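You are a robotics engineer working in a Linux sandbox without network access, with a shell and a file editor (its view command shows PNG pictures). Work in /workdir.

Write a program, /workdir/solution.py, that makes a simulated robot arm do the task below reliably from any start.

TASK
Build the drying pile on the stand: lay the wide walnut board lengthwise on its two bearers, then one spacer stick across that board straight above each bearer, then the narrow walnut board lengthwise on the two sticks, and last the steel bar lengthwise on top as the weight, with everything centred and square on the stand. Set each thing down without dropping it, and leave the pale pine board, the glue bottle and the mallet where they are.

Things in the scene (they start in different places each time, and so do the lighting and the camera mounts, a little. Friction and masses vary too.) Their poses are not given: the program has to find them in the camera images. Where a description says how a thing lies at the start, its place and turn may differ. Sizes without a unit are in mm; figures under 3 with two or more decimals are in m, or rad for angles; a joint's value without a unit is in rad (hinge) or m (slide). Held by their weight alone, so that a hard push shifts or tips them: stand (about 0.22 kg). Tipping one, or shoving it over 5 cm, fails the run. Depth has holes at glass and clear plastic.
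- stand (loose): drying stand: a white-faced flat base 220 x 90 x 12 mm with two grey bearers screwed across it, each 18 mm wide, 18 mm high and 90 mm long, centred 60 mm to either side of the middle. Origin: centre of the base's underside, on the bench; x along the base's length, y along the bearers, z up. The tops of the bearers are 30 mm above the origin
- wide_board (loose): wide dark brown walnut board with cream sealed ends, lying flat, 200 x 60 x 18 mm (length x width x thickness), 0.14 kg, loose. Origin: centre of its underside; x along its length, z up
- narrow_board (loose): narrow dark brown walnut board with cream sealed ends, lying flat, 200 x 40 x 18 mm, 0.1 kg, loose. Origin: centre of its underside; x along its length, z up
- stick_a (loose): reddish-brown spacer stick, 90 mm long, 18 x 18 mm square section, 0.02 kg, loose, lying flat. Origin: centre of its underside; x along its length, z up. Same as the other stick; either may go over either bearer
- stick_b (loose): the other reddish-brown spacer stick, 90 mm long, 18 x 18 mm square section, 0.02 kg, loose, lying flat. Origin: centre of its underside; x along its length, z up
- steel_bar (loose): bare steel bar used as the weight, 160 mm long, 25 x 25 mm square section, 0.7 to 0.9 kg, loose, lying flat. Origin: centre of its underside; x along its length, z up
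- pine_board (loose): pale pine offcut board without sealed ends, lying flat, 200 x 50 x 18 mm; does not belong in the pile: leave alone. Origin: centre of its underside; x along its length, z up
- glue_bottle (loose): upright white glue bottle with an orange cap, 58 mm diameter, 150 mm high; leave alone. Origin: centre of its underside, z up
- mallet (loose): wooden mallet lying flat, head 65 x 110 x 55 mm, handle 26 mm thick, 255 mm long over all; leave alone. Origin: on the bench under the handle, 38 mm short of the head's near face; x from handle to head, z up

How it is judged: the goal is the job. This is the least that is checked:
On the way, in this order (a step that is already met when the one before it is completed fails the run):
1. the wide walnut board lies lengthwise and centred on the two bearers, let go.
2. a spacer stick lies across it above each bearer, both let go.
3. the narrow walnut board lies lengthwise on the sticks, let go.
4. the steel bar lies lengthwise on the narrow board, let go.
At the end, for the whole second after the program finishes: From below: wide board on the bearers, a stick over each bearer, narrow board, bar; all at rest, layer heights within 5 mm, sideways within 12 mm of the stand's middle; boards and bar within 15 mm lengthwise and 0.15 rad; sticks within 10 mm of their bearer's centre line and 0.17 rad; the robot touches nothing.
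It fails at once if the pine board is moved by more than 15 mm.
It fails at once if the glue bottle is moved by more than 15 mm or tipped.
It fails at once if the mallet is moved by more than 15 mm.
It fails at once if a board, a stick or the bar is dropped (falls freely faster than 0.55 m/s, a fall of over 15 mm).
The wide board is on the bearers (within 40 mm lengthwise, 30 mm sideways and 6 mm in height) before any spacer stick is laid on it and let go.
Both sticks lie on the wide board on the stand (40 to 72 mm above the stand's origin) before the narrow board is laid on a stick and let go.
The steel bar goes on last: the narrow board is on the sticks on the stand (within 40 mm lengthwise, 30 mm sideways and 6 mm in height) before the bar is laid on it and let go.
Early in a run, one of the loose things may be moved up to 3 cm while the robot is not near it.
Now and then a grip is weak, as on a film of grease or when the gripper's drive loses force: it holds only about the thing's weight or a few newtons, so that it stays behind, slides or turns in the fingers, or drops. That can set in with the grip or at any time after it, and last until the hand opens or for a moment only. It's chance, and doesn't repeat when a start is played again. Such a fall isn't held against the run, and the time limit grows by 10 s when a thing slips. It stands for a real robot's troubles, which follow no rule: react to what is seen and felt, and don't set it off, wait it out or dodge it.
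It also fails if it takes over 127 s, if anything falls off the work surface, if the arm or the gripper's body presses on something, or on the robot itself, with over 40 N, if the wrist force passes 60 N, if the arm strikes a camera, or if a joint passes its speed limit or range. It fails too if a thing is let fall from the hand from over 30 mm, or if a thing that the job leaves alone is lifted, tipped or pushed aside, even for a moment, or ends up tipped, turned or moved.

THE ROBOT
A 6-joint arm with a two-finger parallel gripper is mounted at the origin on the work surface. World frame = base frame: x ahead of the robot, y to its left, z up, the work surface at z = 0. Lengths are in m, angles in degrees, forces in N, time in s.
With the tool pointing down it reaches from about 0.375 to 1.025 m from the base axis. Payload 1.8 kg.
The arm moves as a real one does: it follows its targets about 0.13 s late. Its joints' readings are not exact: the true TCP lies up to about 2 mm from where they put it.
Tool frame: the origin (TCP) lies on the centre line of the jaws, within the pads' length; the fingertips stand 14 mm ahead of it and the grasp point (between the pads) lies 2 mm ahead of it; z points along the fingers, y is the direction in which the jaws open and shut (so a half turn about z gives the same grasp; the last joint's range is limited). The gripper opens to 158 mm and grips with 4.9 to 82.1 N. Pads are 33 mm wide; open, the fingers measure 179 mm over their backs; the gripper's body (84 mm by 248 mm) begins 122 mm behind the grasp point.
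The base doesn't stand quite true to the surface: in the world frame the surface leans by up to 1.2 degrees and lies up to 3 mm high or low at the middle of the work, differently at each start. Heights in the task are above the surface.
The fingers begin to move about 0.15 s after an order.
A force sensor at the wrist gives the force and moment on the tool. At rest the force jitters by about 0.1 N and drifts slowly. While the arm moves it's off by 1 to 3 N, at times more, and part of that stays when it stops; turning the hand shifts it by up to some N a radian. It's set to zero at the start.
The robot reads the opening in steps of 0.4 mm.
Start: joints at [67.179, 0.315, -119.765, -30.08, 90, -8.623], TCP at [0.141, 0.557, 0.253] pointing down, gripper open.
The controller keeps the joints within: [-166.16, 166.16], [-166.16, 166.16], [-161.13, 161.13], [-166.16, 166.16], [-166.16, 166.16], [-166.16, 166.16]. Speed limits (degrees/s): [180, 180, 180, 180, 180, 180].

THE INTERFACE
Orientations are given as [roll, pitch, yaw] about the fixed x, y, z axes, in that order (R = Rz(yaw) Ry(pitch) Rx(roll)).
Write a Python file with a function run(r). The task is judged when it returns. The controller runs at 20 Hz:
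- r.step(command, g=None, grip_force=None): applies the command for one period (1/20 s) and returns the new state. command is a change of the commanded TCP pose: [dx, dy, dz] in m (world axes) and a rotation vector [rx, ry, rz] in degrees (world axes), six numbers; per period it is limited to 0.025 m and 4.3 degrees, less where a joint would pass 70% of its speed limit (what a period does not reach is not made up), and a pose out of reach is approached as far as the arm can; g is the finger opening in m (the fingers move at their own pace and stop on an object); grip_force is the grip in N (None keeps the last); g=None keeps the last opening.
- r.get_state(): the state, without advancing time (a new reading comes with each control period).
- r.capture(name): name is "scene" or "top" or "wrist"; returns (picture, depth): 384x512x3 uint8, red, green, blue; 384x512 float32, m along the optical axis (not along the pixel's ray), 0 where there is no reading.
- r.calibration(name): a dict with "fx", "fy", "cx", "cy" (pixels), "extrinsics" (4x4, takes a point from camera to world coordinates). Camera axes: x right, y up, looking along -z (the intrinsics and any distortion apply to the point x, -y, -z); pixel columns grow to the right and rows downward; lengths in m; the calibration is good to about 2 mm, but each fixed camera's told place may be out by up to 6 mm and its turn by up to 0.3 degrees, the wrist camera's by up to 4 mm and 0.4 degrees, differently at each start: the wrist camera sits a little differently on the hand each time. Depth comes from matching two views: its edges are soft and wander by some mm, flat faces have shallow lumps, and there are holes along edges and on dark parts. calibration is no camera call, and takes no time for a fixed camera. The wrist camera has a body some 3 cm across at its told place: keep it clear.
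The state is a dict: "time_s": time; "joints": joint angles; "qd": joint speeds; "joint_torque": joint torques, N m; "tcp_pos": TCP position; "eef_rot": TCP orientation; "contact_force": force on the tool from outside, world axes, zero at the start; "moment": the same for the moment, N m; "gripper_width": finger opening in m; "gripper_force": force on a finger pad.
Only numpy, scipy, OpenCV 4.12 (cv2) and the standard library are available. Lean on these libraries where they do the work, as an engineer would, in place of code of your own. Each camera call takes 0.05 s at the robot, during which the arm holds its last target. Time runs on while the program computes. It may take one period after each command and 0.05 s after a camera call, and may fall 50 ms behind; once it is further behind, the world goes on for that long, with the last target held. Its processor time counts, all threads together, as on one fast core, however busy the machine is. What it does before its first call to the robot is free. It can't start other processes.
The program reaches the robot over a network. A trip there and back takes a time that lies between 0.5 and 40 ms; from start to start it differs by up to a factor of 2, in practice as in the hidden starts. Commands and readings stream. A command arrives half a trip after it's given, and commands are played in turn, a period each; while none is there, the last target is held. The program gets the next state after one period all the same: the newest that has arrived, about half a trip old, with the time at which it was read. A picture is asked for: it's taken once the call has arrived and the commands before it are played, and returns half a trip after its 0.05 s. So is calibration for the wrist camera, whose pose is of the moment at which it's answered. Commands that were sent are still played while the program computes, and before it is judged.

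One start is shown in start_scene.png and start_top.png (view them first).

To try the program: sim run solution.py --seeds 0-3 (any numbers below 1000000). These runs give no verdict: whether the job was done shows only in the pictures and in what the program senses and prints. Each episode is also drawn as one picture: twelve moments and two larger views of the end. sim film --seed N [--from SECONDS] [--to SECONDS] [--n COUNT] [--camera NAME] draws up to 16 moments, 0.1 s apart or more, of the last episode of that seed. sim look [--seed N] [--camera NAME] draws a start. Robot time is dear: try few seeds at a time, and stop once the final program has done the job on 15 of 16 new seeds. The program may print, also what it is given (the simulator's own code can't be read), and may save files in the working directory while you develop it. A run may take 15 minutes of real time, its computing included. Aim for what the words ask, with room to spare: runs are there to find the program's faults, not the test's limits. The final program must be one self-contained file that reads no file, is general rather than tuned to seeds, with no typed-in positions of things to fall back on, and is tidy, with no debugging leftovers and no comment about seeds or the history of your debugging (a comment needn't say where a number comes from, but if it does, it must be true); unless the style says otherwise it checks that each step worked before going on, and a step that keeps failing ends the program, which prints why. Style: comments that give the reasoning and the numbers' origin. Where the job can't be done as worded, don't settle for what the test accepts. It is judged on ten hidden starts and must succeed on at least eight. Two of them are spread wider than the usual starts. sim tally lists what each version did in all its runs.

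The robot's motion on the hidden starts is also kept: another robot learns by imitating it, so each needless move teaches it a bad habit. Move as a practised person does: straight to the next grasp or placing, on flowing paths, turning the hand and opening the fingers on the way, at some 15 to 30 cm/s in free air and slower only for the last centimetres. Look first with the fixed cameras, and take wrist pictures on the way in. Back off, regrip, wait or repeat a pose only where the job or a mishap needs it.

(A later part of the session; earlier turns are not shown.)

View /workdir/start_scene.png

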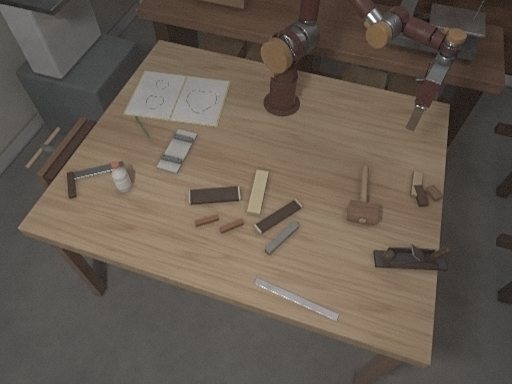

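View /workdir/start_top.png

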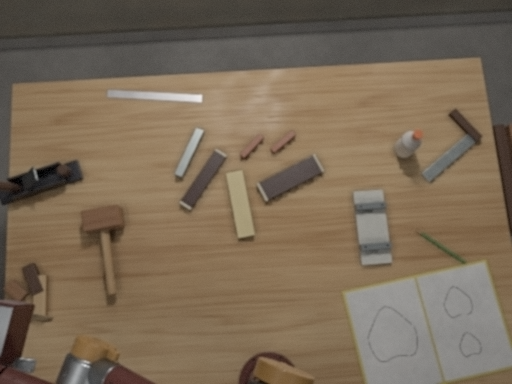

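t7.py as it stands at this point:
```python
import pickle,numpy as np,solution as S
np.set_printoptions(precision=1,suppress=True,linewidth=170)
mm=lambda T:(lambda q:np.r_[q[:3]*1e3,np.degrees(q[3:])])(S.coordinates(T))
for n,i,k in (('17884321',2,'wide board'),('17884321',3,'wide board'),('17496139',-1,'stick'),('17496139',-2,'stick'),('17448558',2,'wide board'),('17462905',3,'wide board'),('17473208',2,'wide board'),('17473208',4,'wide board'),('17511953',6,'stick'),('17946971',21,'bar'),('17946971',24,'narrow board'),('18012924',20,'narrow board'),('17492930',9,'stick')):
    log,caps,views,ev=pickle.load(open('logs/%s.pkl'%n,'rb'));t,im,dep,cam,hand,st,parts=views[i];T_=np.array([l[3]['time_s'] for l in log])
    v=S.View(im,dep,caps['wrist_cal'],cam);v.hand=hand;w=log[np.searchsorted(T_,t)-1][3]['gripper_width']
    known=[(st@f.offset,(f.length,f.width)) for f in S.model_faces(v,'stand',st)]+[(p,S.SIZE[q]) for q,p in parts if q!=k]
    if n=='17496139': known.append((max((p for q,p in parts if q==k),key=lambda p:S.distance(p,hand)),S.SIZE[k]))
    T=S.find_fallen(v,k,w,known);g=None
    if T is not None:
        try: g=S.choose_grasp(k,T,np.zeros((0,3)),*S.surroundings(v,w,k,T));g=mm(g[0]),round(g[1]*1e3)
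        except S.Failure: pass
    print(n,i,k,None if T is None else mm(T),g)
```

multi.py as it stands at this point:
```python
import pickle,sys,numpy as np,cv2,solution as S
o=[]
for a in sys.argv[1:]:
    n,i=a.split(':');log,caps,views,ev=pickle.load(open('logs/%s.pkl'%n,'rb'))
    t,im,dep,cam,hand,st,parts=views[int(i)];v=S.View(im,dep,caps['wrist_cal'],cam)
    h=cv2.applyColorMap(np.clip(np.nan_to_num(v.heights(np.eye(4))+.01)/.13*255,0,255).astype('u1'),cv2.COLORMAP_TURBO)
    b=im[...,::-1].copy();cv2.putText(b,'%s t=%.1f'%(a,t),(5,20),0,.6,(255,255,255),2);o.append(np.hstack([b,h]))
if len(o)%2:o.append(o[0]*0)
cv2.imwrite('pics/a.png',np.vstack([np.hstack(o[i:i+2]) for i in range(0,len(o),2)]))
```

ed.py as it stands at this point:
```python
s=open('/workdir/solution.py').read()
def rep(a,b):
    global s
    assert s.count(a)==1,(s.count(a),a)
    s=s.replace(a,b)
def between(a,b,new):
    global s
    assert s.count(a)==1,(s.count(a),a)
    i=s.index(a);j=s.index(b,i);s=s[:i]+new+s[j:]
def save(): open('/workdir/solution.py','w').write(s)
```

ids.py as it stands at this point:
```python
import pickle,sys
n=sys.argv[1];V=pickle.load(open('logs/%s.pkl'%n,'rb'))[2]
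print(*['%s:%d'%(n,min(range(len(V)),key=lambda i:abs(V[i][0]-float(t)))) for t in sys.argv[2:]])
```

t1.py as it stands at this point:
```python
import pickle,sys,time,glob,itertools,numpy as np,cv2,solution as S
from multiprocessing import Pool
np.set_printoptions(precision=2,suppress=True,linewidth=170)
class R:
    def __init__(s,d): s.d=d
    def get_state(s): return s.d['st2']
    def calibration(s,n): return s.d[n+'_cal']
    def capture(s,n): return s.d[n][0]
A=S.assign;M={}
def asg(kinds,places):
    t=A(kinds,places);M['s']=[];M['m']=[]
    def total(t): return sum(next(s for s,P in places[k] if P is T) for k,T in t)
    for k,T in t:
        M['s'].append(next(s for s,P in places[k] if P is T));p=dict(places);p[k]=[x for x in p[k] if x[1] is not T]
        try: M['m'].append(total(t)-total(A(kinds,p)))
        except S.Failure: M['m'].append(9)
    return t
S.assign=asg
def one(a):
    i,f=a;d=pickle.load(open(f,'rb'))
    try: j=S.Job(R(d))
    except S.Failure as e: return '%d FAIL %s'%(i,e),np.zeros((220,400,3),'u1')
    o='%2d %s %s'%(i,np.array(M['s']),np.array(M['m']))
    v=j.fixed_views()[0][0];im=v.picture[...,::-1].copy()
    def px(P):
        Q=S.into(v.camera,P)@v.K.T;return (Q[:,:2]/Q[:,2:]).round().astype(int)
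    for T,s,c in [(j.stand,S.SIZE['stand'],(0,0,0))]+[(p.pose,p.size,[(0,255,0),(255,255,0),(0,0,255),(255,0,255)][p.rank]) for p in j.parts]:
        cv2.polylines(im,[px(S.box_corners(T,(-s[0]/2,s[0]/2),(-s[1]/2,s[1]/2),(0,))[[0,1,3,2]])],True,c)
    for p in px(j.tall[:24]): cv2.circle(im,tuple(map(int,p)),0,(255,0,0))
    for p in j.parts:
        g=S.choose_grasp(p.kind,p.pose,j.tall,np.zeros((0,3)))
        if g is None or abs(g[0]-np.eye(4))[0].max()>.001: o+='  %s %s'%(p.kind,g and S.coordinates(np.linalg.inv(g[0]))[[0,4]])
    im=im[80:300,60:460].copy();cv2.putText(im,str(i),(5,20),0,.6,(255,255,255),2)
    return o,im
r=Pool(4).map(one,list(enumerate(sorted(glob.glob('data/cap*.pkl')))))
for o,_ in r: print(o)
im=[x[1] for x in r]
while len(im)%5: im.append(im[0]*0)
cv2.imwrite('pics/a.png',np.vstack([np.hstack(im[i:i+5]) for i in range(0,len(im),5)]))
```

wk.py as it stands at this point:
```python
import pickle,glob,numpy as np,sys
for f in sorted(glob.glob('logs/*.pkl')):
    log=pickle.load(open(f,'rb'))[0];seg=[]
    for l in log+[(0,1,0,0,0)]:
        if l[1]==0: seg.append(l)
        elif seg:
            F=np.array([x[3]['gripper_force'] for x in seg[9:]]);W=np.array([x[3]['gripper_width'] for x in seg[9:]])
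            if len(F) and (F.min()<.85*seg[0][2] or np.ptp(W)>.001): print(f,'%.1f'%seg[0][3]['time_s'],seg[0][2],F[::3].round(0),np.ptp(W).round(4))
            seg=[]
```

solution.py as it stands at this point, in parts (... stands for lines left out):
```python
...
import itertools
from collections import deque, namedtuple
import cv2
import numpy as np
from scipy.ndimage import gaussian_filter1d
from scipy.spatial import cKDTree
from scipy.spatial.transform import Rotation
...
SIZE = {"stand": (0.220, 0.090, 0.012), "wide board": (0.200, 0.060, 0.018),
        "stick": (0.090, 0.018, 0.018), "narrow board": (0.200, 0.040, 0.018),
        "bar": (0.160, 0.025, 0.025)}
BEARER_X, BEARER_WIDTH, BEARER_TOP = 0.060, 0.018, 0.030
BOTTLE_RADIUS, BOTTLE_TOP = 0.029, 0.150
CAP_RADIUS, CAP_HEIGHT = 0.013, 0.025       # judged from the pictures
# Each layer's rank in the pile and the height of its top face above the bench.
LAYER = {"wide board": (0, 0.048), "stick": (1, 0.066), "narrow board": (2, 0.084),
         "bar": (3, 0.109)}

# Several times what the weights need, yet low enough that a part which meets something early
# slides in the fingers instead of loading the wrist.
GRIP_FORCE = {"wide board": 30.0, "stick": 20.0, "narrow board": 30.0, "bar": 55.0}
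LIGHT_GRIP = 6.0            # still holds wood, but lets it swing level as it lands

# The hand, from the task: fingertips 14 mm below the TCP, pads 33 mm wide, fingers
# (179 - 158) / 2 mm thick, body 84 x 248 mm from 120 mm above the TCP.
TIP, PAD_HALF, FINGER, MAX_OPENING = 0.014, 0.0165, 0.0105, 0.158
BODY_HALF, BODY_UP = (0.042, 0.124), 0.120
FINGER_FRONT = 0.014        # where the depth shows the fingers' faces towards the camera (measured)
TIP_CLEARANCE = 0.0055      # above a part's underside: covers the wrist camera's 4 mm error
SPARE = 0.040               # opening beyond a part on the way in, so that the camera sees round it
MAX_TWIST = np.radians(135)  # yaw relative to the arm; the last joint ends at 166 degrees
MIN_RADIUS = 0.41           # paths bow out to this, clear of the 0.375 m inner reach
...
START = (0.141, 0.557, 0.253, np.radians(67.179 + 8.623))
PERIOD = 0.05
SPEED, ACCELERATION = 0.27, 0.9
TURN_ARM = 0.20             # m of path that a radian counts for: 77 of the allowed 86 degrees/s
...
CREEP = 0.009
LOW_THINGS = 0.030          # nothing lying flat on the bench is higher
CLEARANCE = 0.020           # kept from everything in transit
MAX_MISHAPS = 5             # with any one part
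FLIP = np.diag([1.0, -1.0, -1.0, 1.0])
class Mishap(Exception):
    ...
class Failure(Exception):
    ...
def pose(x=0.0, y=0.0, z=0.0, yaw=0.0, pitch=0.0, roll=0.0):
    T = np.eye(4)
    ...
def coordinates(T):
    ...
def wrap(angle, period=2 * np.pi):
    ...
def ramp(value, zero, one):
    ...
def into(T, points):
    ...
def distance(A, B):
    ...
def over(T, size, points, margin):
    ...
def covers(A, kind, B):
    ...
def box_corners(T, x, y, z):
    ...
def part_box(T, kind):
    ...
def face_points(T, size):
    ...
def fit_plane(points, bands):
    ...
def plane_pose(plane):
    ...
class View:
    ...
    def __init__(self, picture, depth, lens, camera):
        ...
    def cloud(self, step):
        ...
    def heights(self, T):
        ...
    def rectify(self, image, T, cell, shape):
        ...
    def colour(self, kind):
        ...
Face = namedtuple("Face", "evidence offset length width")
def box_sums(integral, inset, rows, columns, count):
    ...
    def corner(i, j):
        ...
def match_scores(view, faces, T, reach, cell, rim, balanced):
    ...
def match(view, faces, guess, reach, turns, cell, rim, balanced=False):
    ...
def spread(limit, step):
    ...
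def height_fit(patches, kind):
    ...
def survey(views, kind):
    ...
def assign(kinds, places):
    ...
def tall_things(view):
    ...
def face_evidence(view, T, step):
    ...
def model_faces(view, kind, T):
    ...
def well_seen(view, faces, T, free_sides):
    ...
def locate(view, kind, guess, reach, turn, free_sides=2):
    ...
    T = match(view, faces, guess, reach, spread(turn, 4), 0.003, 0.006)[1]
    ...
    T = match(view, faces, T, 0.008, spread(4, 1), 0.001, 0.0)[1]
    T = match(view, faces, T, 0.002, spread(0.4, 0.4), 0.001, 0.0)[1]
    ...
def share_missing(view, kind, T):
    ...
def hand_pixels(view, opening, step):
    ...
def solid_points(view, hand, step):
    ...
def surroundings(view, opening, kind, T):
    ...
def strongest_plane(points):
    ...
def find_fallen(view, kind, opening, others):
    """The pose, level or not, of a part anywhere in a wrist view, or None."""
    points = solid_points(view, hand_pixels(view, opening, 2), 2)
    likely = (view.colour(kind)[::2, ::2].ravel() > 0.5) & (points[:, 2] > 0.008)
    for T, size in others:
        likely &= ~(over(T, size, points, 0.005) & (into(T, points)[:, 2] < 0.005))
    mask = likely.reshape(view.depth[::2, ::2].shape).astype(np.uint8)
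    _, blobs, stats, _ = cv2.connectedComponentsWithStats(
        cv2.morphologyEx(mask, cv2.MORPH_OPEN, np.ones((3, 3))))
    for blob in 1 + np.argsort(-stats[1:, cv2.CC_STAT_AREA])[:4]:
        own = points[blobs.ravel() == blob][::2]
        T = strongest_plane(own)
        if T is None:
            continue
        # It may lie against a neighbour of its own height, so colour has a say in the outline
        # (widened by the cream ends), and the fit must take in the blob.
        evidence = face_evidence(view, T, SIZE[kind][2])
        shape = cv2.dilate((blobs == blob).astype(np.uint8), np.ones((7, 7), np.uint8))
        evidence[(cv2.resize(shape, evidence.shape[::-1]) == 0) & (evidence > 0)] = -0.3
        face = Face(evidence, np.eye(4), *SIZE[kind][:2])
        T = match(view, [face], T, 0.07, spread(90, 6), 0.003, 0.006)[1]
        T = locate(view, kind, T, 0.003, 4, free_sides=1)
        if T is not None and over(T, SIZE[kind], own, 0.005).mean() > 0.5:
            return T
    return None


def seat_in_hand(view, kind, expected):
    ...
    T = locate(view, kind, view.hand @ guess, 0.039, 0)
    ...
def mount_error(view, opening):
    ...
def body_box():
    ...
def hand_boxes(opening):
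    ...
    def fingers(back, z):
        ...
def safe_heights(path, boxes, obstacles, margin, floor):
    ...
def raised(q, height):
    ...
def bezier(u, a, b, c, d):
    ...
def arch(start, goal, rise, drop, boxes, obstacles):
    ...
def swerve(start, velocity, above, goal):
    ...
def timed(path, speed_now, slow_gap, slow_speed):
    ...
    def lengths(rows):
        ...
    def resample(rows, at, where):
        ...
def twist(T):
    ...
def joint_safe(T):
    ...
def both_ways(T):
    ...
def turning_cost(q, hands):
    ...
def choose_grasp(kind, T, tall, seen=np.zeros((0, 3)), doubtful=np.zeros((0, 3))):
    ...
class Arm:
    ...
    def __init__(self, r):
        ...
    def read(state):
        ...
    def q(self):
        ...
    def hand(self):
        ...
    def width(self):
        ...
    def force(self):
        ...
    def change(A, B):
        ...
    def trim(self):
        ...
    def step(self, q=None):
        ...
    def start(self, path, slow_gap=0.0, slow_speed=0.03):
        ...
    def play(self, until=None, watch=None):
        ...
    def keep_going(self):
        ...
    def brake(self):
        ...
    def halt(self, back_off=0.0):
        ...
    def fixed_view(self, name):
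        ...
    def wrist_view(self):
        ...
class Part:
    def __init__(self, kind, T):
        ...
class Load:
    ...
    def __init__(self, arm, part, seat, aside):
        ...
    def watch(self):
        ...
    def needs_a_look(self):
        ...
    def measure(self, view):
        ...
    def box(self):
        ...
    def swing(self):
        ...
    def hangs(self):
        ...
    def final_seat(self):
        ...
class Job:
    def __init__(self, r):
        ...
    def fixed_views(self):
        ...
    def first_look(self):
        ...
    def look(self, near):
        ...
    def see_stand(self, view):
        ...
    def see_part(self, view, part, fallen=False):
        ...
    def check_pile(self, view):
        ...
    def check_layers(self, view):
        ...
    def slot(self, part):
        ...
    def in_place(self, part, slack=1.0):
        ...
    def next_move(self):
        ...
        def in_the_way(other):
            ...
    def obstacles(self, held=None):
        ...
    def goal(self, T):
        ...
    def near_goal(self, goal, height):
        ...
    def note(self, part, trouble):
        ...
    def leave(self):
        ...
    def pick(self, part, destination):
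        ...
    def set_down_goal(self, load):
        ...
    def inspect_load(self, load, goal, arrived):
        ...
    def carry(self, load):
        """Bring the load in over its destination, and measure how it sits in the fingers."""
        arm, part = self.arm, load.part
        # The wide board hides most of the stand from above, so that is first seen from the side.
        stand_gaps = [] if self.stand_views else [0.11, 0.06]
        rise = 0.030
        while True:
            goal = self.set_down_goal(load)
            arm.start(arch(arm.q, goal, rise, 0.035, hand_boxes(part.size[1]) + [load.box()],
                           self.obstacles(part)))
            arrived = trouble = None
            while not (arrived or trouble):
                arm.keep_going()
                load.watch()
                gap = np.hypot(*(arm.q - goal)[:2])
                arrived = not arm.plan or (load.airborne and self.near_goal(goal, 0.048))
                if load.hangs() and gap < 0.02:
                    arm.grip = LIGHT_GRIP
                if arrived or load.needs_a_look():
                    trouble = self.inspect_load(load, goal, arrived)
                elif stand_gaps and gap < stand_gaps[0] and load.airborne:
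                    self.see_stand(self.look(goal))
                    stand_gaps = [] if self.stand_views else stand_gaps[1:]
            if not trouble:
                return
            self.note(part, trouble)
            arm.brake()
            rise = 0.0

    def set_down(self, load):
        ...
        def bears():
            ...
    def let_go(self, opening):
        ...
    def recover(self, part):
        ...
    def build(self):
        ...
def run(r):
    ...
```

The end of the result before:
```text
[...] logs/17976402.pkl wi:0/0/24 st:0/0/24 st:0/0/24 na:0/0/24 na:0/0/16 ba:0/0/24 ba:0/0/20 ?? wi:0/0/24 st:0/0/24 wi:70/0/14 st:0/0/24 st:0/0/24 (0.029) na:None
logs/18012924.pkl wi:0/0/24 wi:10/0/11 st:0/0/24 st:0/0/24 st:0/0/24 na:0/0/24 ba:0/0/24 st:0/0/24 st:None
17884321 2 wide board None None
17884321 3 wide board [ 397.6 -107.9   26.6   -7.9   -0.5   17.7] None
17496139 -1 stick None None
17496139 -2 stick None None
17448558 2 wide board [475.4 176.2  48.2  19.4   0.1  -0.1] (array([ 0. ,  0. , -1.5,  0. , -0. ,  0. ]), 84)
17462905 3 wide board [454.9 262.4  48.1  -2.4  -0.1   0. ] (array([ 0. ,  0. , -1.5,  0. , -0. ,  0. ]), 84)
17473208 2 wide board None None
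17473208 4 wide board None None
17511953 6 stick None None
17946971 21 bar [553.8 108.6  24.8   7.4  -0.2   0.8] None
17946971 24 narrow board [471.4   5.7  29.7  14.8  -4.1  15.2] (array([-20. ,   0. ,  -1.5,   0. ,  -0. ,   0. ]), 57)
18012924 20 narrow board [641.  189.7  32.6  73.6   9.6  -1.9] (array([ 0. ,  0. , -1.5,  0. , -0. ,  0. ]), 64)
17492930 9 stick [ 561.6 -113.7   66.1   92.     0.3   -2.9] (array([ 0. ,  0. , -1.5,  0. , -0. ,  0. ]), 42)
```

```bash
cd /workdir; cat >> t7.py <<'E'
    if n in('17511953','17496139'):
        lo=S.locate;ws=S.well_seen
        def L(v,k,g,*a,**kw):
            T=lo(v,k,g,*a,**kw);print('    guess',mm(g),T is not None);return T
        def W(v,f,T,fs): r=ws(v,f,T,fs);print('    ws',mm(T),r,S.part_box(T,k)[:,2].min());return r
        S.locate=L;S.well_seen=W;S.find_fallen(v,k,w,known);S.locate=lo;S.well_seen=ws
E
python3 t7.py | grep -A5 -e 17511953 -e 17496139; python3 multi.py 17511953:6 17952991:0
```

View /workdir/pics/a.png

```text
17496139 -1 stick None None
    ws [551.  -11.1  17.4  -9.    0.2  -2. ] False -0.0010369220203502762
    guess [550.5 -14.1  17.5 -12.    0.    0.1] False
17496139 -2 stick None None
    ws [553.4  -4.5  18.2  -3.6  -0.2   1.7] False -0.0001907275771385955
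    guess [551.7 -14.4  18.  -12.   -0.1  -1. ] False
17448558 2 wide board [475.4 176.2  48.2  19.4   0.1  -0.1] (array([ 0. ,  0. , -1.5,  0. , -0. ,  0. ]), 84)
17462905 3 wide board [454.9 262.4  48.1  -2.4  -0.1   0. ] (array([ 0. ,  0. , -1.5,  0. , -0. ,  0. ]), 84)
17473208 2 wide board None None
--
17511953 6 stick None None
    ws [ 476.7 -404.5  151.7   -6.     1.4   -0.3] False 0.13257440366382434
    guess [ 476.8 -403.5  151.7   -6.     1.4   -0.3] False
17946971 21 bar [553.8 108.6  24.8   7.4  -0.2   0.8] None
17946971 24 narrow board [471.4   5.7  29.7  14.8  -4.1  15.2] (array([-20. ,   0. ,  -1.5,   0. ,  -0. ,   0. ]), 57)
18012924 20 narrow board [641.  189.7  32.6  73.6   9.6  -1.9] (array([ 0. ,  0. , -1.5,  0. , -0. ,  0. ]), 64)
```

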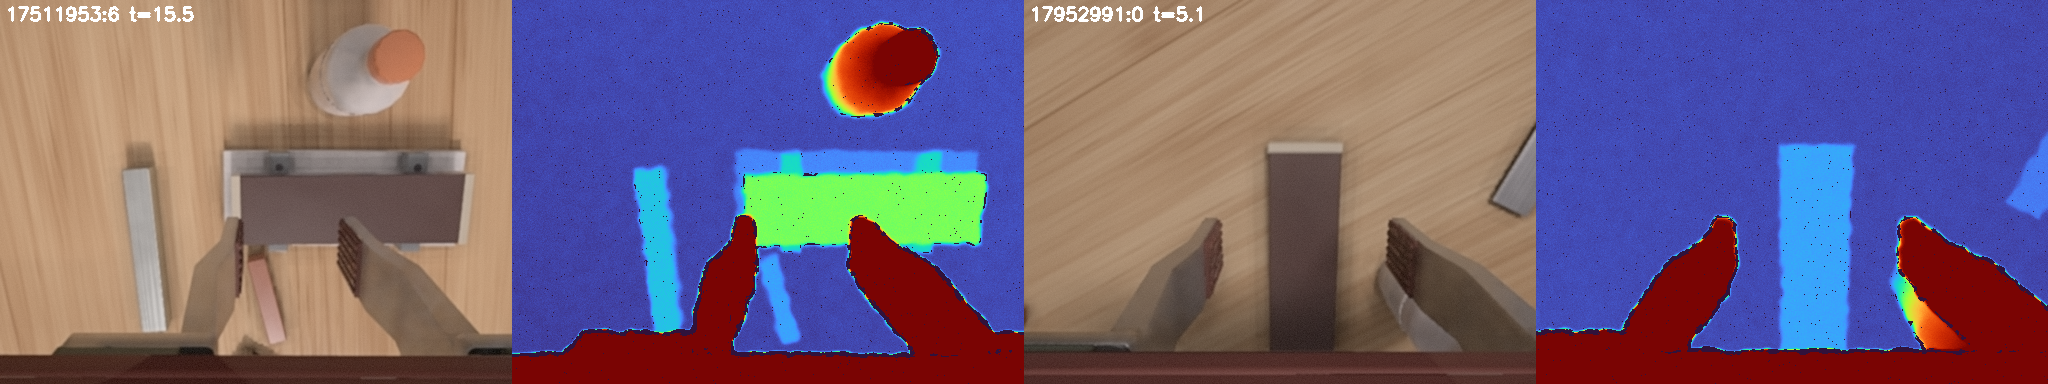

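```bash
cd /workdir; sed -i 's/\[::2, ::2\].ravel() > 0.5/[::2, ::2].ravel() > 0.25/' solution.py; python3 t7.py | grep -v '^ '; cat > t8.py <<'E'
import pickle,glob,numpy as np,cv2,solution as S
exec(open('t1.py').read().split('A=S.assign')[0])
np.set_printoptions(precision=1)
for f in sorted(glob.glob('logs/*.pkl'))[1:]:
    log,caps,views,ev=pickle.load(open(f,'rb'));j=S.Job(R(caps));c=j.tall[:12].mean(0);T_=np.array([l[3]['time_s'] for l in log])
    for t,im,dep,cam,hand,st,parts in views:
        v=S.View(im,dep,caps['wrist_cal'],cam);v.hand=hand;P=S.solid_points(v,S.hand_pixels(v,log[np.searchsorted(T_,t)-1][3]['gripper_width'],2),2)
        Q=P[(np.hypot(*(P-c)[:,:2].T)<.04)&(P[:,2]>.145)&(P[:,2]<.16)]
        if len(Q)>350:
            m,r=cv2.minEnclosingCircle(Q[:,:2].astype('f4'));d=np.hypot(*(P[:,:2]-m).T)
            print(f,(np.array(m)-c[:2])*1e3,'r %.1f top %.1f'%(r*1e3,np.median(Q[:,2])*1e3),[round(np.percentile(P[(d>a)&(d<a+.004),2],90)*1e3) for a in (.017,.021,.025) if ((d>a)&(d<a+.004)).any()]);break
E
OMP_NUM_THREADS=1 python3 t8.py
```

```text
17884321 2 wide board None None
17884321 3 wide board [ 396.9 -108.7   26.3   -7.7   -0.6   17.8] None
17496139 -1 stick None None
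17496139 -2 stick None None
17448558 2 wide board [475.1 176.1  48.2  19.4   0.1  -0.1] (array([ 0. ,  0. , -1.5,  0. , -0. ,  0. ]), 84)
17462905 3 wide board [455.4 262.3  48.1  -2.4  -0.1   0. ] (array([ 0. ,  0. , -1.5,  0. , -0. ,  0. ]), 84)
17473208 2 wide board None None
17473208 4 wide board None None
17511953 6 stick [ 559.7 -167.7   17.4  -79.6   -0.1   -0. ] (array([ 0. ,  0. , -1.5,  0. , -0. ,  0. ]), 42)
17946971 21 bar [553.8 108.6  24.8   7.4  -0.2   0.8] None
17946971 24 narrow board [471.1   5.5  29.6  14.9  -4.2  14.4] (array([-20. ,   0. ,  -1.5,   0. ,  -0. ,   0. ]), 56)
18012924 20 narrow board [640.9 189.6  32.7  73.6   9.6  -1.9] (array([ 0. ,  0. , -1.5,  0. , -0. ,  0. ]), 64)
17492930 9 stick [ 561.6 -113.7   66.1   92.     0.3   -2.9] (array([ 0. ,  0. , -1.5,  0. , -0. ,  0. ]), 42)
logs/16919209.pkl [5.8 1.4] r 12.7 top 149.0 [109, 102, 96]
logs/17511953.pkl [-5.5 -0.2] r 13.0 top 151.5 [111, 106, 99]
```

```bash
cd /workdir; python3 - <<'E'
from ed import *
rep("""LIGHT_GRIP = 6.0            # still holds wood, but lets it swing level as it lands
""","")
rep("arm.grip = LIGHT_GRIP","arm.grip = GRIP_FORCE[part.kind] / 3.5    # holds, but lets it swing level")
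save()
E
cat > hook.py <<'E'
ST={'n':{},'t':None}
_cg=S.choose_grasp
def cg2(k,T,t,*n):
    seat,o=_cg(k,T,t,*n)
    if n and k in('wide board','bar') and not ST['n'].get(k):
        ST['n'][k]=1;ST['t']=0;ST['k']=k;seat=seat.copy();seat[0,3]=.07 if k!='bar' else .025
    return seat,o
S.choose_grasp=cg2
_st=S.Arm.step;rng=np.random.default_rng(int(time.time()*1e6)%2**32);DUR=int(rng.integers(3,7))
def step(a,q=None):
    if ST['t'] is not None and a.opening==0:
        ST['t']+=1
        if 24<ST['t']<=24+DUR:
            g=a.grip;a.grip=4.9 if ST['k']!='bar' else 9.;_st(a,q);a.grip=g
            if ST['t']==24+DUR: ST['t']=None;print('WEAKENED',ST['k'],DUR,a.state['time_s'])
            return
    _st(a,q)
S.Arm.step=step
E
sim run dev.py --seeds 8-10 | grep -v -e mount -e 'T stick' -e 'D stick'
```

```text
seed 8: ran (48.08 s, 0.48 s of it while the program computed)
  peaks (forces smoothed over 0.04 s; joint_speed as a share of its limit): {'wrist_N': 12.17, 'joint_speed': 0.46}
  printed:
    WEAKENED wide board 3 6.6
    7.0 s, wide board: has swung round in the fingers
    WEAKENED bar 3 37.5333
    38.0 s, bar: has swung round in the fingers
    The pile is built and checked.
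    log 18350372
    7.0    SEAT wide board [70.   0.  -1.5  0.  -0.   0. ] [ 67.   -0.  -29.    0.   21.7   0. ]
    8.8    SEAT wide board [ 67.   -0.  -29.    0.   21.7   0. ] [ 68.1  -1.  -26.3   0.   19.6   0. ]
    10.8 PLACED wide board [ 103.1 -185.7  -29.8  -34.8   -0.     0. ] False
    13.6    SEAT wide board [ 0.   0.  -1.5  0.  -0.   0. ] [-2.  -0.  -1.1  0.   0.4  0. ]
    15.6 PLACED wide board [ 4.7 -3.1  0.1  0.1 -0.   0. ] True
    31.9    SEAT narrow board [ 0.   0.  -1.5  0.  -0.   0. ] [-2.  -0.  -1.   0.   0.6  0. ]
    34.0 PLACED narrow board [ 3.4 -1.7  0.1 -0.  -0.   0. ] True
    38.0    SEAT bar [25.   0.   5.5  0.  -0.   0. ] [25.6 -0.   0.2  0.  12.   0. ]
    39.7    SEAT bar [25.6 -0.   0.2  0.  12.   0. ] [26.1  0.  -1.   0.  13.6  0. ]
    41.4 PLACED bar [ 182.9 -321.3  -84.1   26.9   -0.     0. ] False
    44.5    SEAT bar [ 0.   0.   5.5  0.  -0.   0. ] [-3.   0.   5.4  0.   0.5  0. ]
    46.7 PLACED bar [ 2.9  0.8 -0.1 -0.4 -0.   0. ] True
seed 9: ran (58.9 s, 0.24 s of it while the program computed)
  peaks (forces smoothed over 0.04 s; joint_speed as a share of its limit): {'wrist_N': 11.69, 'joint_speed': 0.32}
  printed:
    WEAKENED wide board 5 6.2083
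    6.5 s, wide board: has swung round in the fingers
    15.7 s, wide board: lies off its place
    WEAKENED bar 5 47.35
    47.7 s, bar: has swung round in the fingers
    The pile is built and checked.
    log 18370157
    6.5    SEAT wide board [70.   0.  -1.5  0.  -0.   0. ] [ 63.2  -0.  -30.4   0.   21.8   0. ]
    8.4    SEAT wide board [ 63.2  -0.  -30.4   0.   21.8   0. ] [ 63.3  -0.  -30.7   0.   22.    0. ]
    10.6 PLACED wide board [ 45.9 174.4 -29.8  61.1  -0.    0. ] False
    13.5    SEAT wide board [ 0.   0.  -1.5  0.  -0.   0. ] [-3.  -0.  -3.6  0.   0.3  0. ]
    15.7 PLACED wide board [ 8.9  9.3 -0.   1.6 -0.   0. ] False
    18.0    SEAT wide board [ 0.   0.  -1.5  0.  -0.   0. ] [-2.  -0.  -2.6  0.   0.   0. ]
    20.0 PLACED wide board [ 1.4  0.8 -0.1 -0.  -0.   0. ] True
    41.9    SEAT narrow board [ 0.   0.  -1.5  0.  -0.   0. ] [ 0.   0.  -1.3  0.  -0.   0. ]
    44.1 PLACED narrow board [ 1.7 -1.2 -0.1 -0.  -0.   0. ] True
    47.7    SEAT bar [25.   0.   5.5  0.  -0.   0. ] [24.  -0.  -7.4  0.  23.1  0. ]
    49.5    SEAT bar [24.  -0.  -7.4  0.  23.1  0. ] [23.9 -0.  -7.5  0.  23.1  0. ]
    52.1 PLACED bar [192.4 167.8 -84.2  24.4  -0.    0. ] False
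    55.1    SEAT bar [ 0.   0.   5.5  0.  -0.   0. ] [-1.  -0.   4.6  0.   0.2  0. ]
    57.5 PLACED bar [ 1.8 -2.6 -0.2 -0.  -0.   0. ] True
seed 10: ran (47.49 s, 0.51 s of it while the program computed)
  peaks (forces smoothed over 0.04 s; joint_speed as a share of its limit): {'wrist_N': 14.82, 'joint_speed': 0.43}
  printed:
    WEAKENED wide board 6 5.5417
    5.8 s, wide board: has swung round in the fingers
    15.2 s, wide board: lies off its place
    WEAKENED bar 6 40.4833
    42.5 s, wide board: has been knocked off its place
    42.5 s, stick: has been knocked off its place
    42.5 s, stick: has been knocked off its place
    42.5 s, narrow board: has been knocked off its place
    42.5 s, bar: lies off its place
    44.5 s, stick: not where it was expected
    Stopped: the stick cannot be made out lying free anywhere.
    log 18345542
    5.8    SEAT wide board [70.   0.  -1.5  0.  -0.   0. ] [ 61.3   1.  -44.4   0.   28.    0. ]
    7.9    SEAT wide board [ 61.3   1.  -44.4   0.   28.    0. ] [ 62.4   1.  -40.1   0.   24.3   0. ]
    9.9 PLACED wide board [-168.4  181.3  -29.8   59.5   -0.     0. ] False
    12.3    SEAT wide board [ 0.   0.  -1.5  0.  -0.   0. ] [-3.   1.  -5.8  0.   0.2  0. ]
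    13.0    SEAT wide board [-3.   1.  -5.8  0.   0.2  0. ] [-3.   1.  -5.8  0.   0.2  0. ]
    15.2 PLACED wide board [-10.1  32.7   0.1   9.    0.    0. ] False
    17.6    SEAT wide board [ 0.   0.  -1.5  0.  -0.   0. ] [-0.   1.  -0.8  0.   0.1  0. ]
    19.8 PLACED wide board [ 2.7 -1.1  0.2  0.7  0.   0. ] True
    35.2    SEAT narrow board [ 0.   0.  -1.5  0.  -0.   0. ] [-1.   0.  -1.   0.   0.1  0. ]
    37.4 PLACED narrow board [ 1.5  2.6  0.1 -0.4 -0.   0. ] True
    40.8    SEAT bar [25.   0.   5.5  0.  -0.   0. ] None
    40.9    SEAT bar [25.   0.   5.5  0.  -0.   0. ] None
    42.6 PLACED bar [-11.6   0.9 -61.6   5.2  10.3   0.1] False
seed 8 drawn, picture: /workdir/pics/film_69_8.png
seed 9 drawn, picture: /workdir/pics/film_69_9.png
seed 10 drawn, picture: /workdir/pics/film_69_10.png
3 run
```

```bash
cd /workdir; awk '$1<16' logs/18370157.txt | cut -c1-110; awk '$1<16' logs/18345542.txt | cut -c1-110; python3 multi.py $(python3 ids.py 18370157 6.5 13 13.5 15.7) $(python3 ids.py 18345542 12.3 13 15.2 40.8)
```

View /workdir/pics/a.png

```text
0.2 mount [-0.1 -3.4]
3.7 look 0 level 1.3 [ 540.1 -100.8  121.8   66.1   -0.3    0.1]
3.7    locate wide board [-6.   3.   0.1 -1.4  0.  -0.3]
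3.7    grasp wide board (array([70. ,  0. , -1.5,  0. , -0. ,  0. ]), 84)
5.8 look 1 level 1.9 [ 502.7 -204.    91.1   55.    -0.2    0.3]
5.8    locate stand [-18.6  19.3   0.   -2.4  -0.    0. ]
6.5 look 2 level 2.2 [ 469.8 -290.9  100.    17.1   -0.2    0.4]
6.5    locate wide board [ 0.  -0.  -0.  -0.  -0.2 -0.2]
6.5    SEAT wide board [70.   0.  -1.5  0.  -0.   0. ] [ 63.2  -0.  -30.4   0.   21.8   0. ]
8.4 look 3 level 0.4 [ 514.4 -189.2   94.4   64.     0.1    0.1]
8.4    locate wide board [ 7.  -0.  -0.3  0.   0.  -0.3]
8.4    SEAT wide board [ 63.2  -0.  -30.4   0.   21.8   0. ] [ 63.3  -0.  -30.7   0.   22.    0. ]
9.6    halt; left 2 [-1.9  0.2  4.1]
10.6 look 4 level 2.0 [ 517.2 -174.8   84.4   64.7   -0.2    0. ]
10.6    locate stand None
10.6    locate wide board [ 2.  -1.  -0.7 -0.   0.2 -0. ]
10.6 PLACED wide board [ 45.9 174.4 -29.8  61.1  -0.    0. ] False
10.8 look 5 level 2.0 [ 528.5 -151.    95.9   64.6   -0.3    0.2]
10.8    locate wide board [-2.  -0.   0.1 -0.   0.  -0.2]
10.8    grasp wide board (array([ 0. ,  0. , -1.5,  0. , -0. ,  0. ]), 84)
13.5 look 6 level 2.3 [ 513.  -271.4  100.    10.4    0.1    0.4]
13.5    locate wide board [-3.   0.   0.9 -0.   0.3 -0.2]
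13.5    SEAT wide board [ 0.   0.  -1.5  0.  -0.   0. ] [-3.  -0.  -3.6  0.   0.3  0. ]
14.8    halt; left 1 [-0.2 -0.7 -0.5]
15.7 look 7 level 1.7 [ 514.2 -292.7  111.9    2.    -0.5   -0. ]
15.7    locate stand [-7.1 -8.   0.  -1.6 -0.   0. ]
15.7    locate wide board [ 1.   1.  -0.1  0.   0.1 -0.1]
15.7 PLACED wide board [ 8.9  9.3 -0.   1.6 -0.   0. ] False
0.2 mount [-1.5  0.6]
3.1 look 0 level 1.2 [476.3 129.7 125.7  54.4  -0.6  -0.2]
3.1    locate wide board [-2.  -0.   0.1 -1.   0.1 -0. ]
3.1    grasp wide board (array([70. ,  0. , -1.5,  0. , -0. ,  0. ]), 84)
5.2 look 1 level 1.6 [468.8  23.3 102.8  35.9  -0.4   0.2]
5.2    locate stand [-2.   1.   0.  -0.4 -0.   0. ]
5.8 look 2 level 1.8 [527.4 -39.9 105.4   8.1  -0.6   0.4]
5.8    locate wide board [5.  1.  0.1 0.4 0.  0. ]
5.8    SEAT wide board [70.   0.  -1.5  0.  -0.   0. ] [ 61.3   1.  -44.4   0.   28.    0. ]
7.9 look 3 level 0.2 [439.6  54.7  96.3  52.3  -0.4  -0.1]
7.9    locate wide board [12.   1.  -0.8  0.   0.3 -0. ]
7.9    SEAT wide board [ 61.3   1.  -44.4   0.   28.    0. ] [ 62.4   1.  -40.1   0.   24.3   0. ]
8.9    halt; left 5 [-1.3 -0.8  1.8]
9.8 look 4 level 1.9 [438.7  68.8  85.1  53.   -0.5   0.2]
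9.8    locate stand None
9.9    locate wide board [-2.  -1.  -0.8  0.   0.7 -0. ]
9.9 PLACED wide board [-168.4  181.3  -29.8   59.5   -0.     0. ] False
10.1 look 5 level 0.9 [460.9  98.2  99.1  53.   -0.9   0.1]
10.1    locate wide board [-1.   1.   0.1  0.4  0.1 -0.1]
10.1    grasp wide board (array([ 0. ,  0. , -1.5,  0. , -0. ,  0. ]), 84)
12.3 look 6 level 1.9 [535.3  38.7 110.1  29.1  -0.5   0.1]
12.3    locate wide board [-3.   1.  -1.3 -0.   0.2  0.3]
12.3    SEAT wide board [ 0.   0.  -1.5  0.  -0.   0. ] [-3.   1.  -5.8  0.   0.2  0. ]
13.0 look 7 level 2.3 [607.  -56.8  99.4   0.1  -0.2   0.2]
13.0    locate wide board [ 0.   1.  -1.3 -0.4  0.2  0.1]
13.0    SEAT wide board [-3.   1.  -5.8  0.   0.2  0. ] [-3.   1.  -5.8  0.   0.2  0. ]
14.1    halt; left 5 [-0.4 -0.2  0.1]
15.2 look 8 level 2.7 [630.2 -95.1 115.8  -0.1  -0.3   0.1]
15.2    locate stand [  8.1 -35.5   0.   -8.4  -0.    0. ]
15.2    locate wide board [ 1.  -2.  -0.8  0.6  0.6 -0.1]
15.2 PLACED wide board [-10.1  32.7   0.1   9.    0.    0. ] False
15.8 look 9 level 1.7 [ 635.4 -112.3  130.4    4.    -0.4    0.1]
15.8    locate wide board [-1.   3.   0.1 -1.4 -0.1 -0.1]
15.8    grasp wide board (array([ 0. ,  0. , -1.5,  0. , -0. ,  0. ]), 84)
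```

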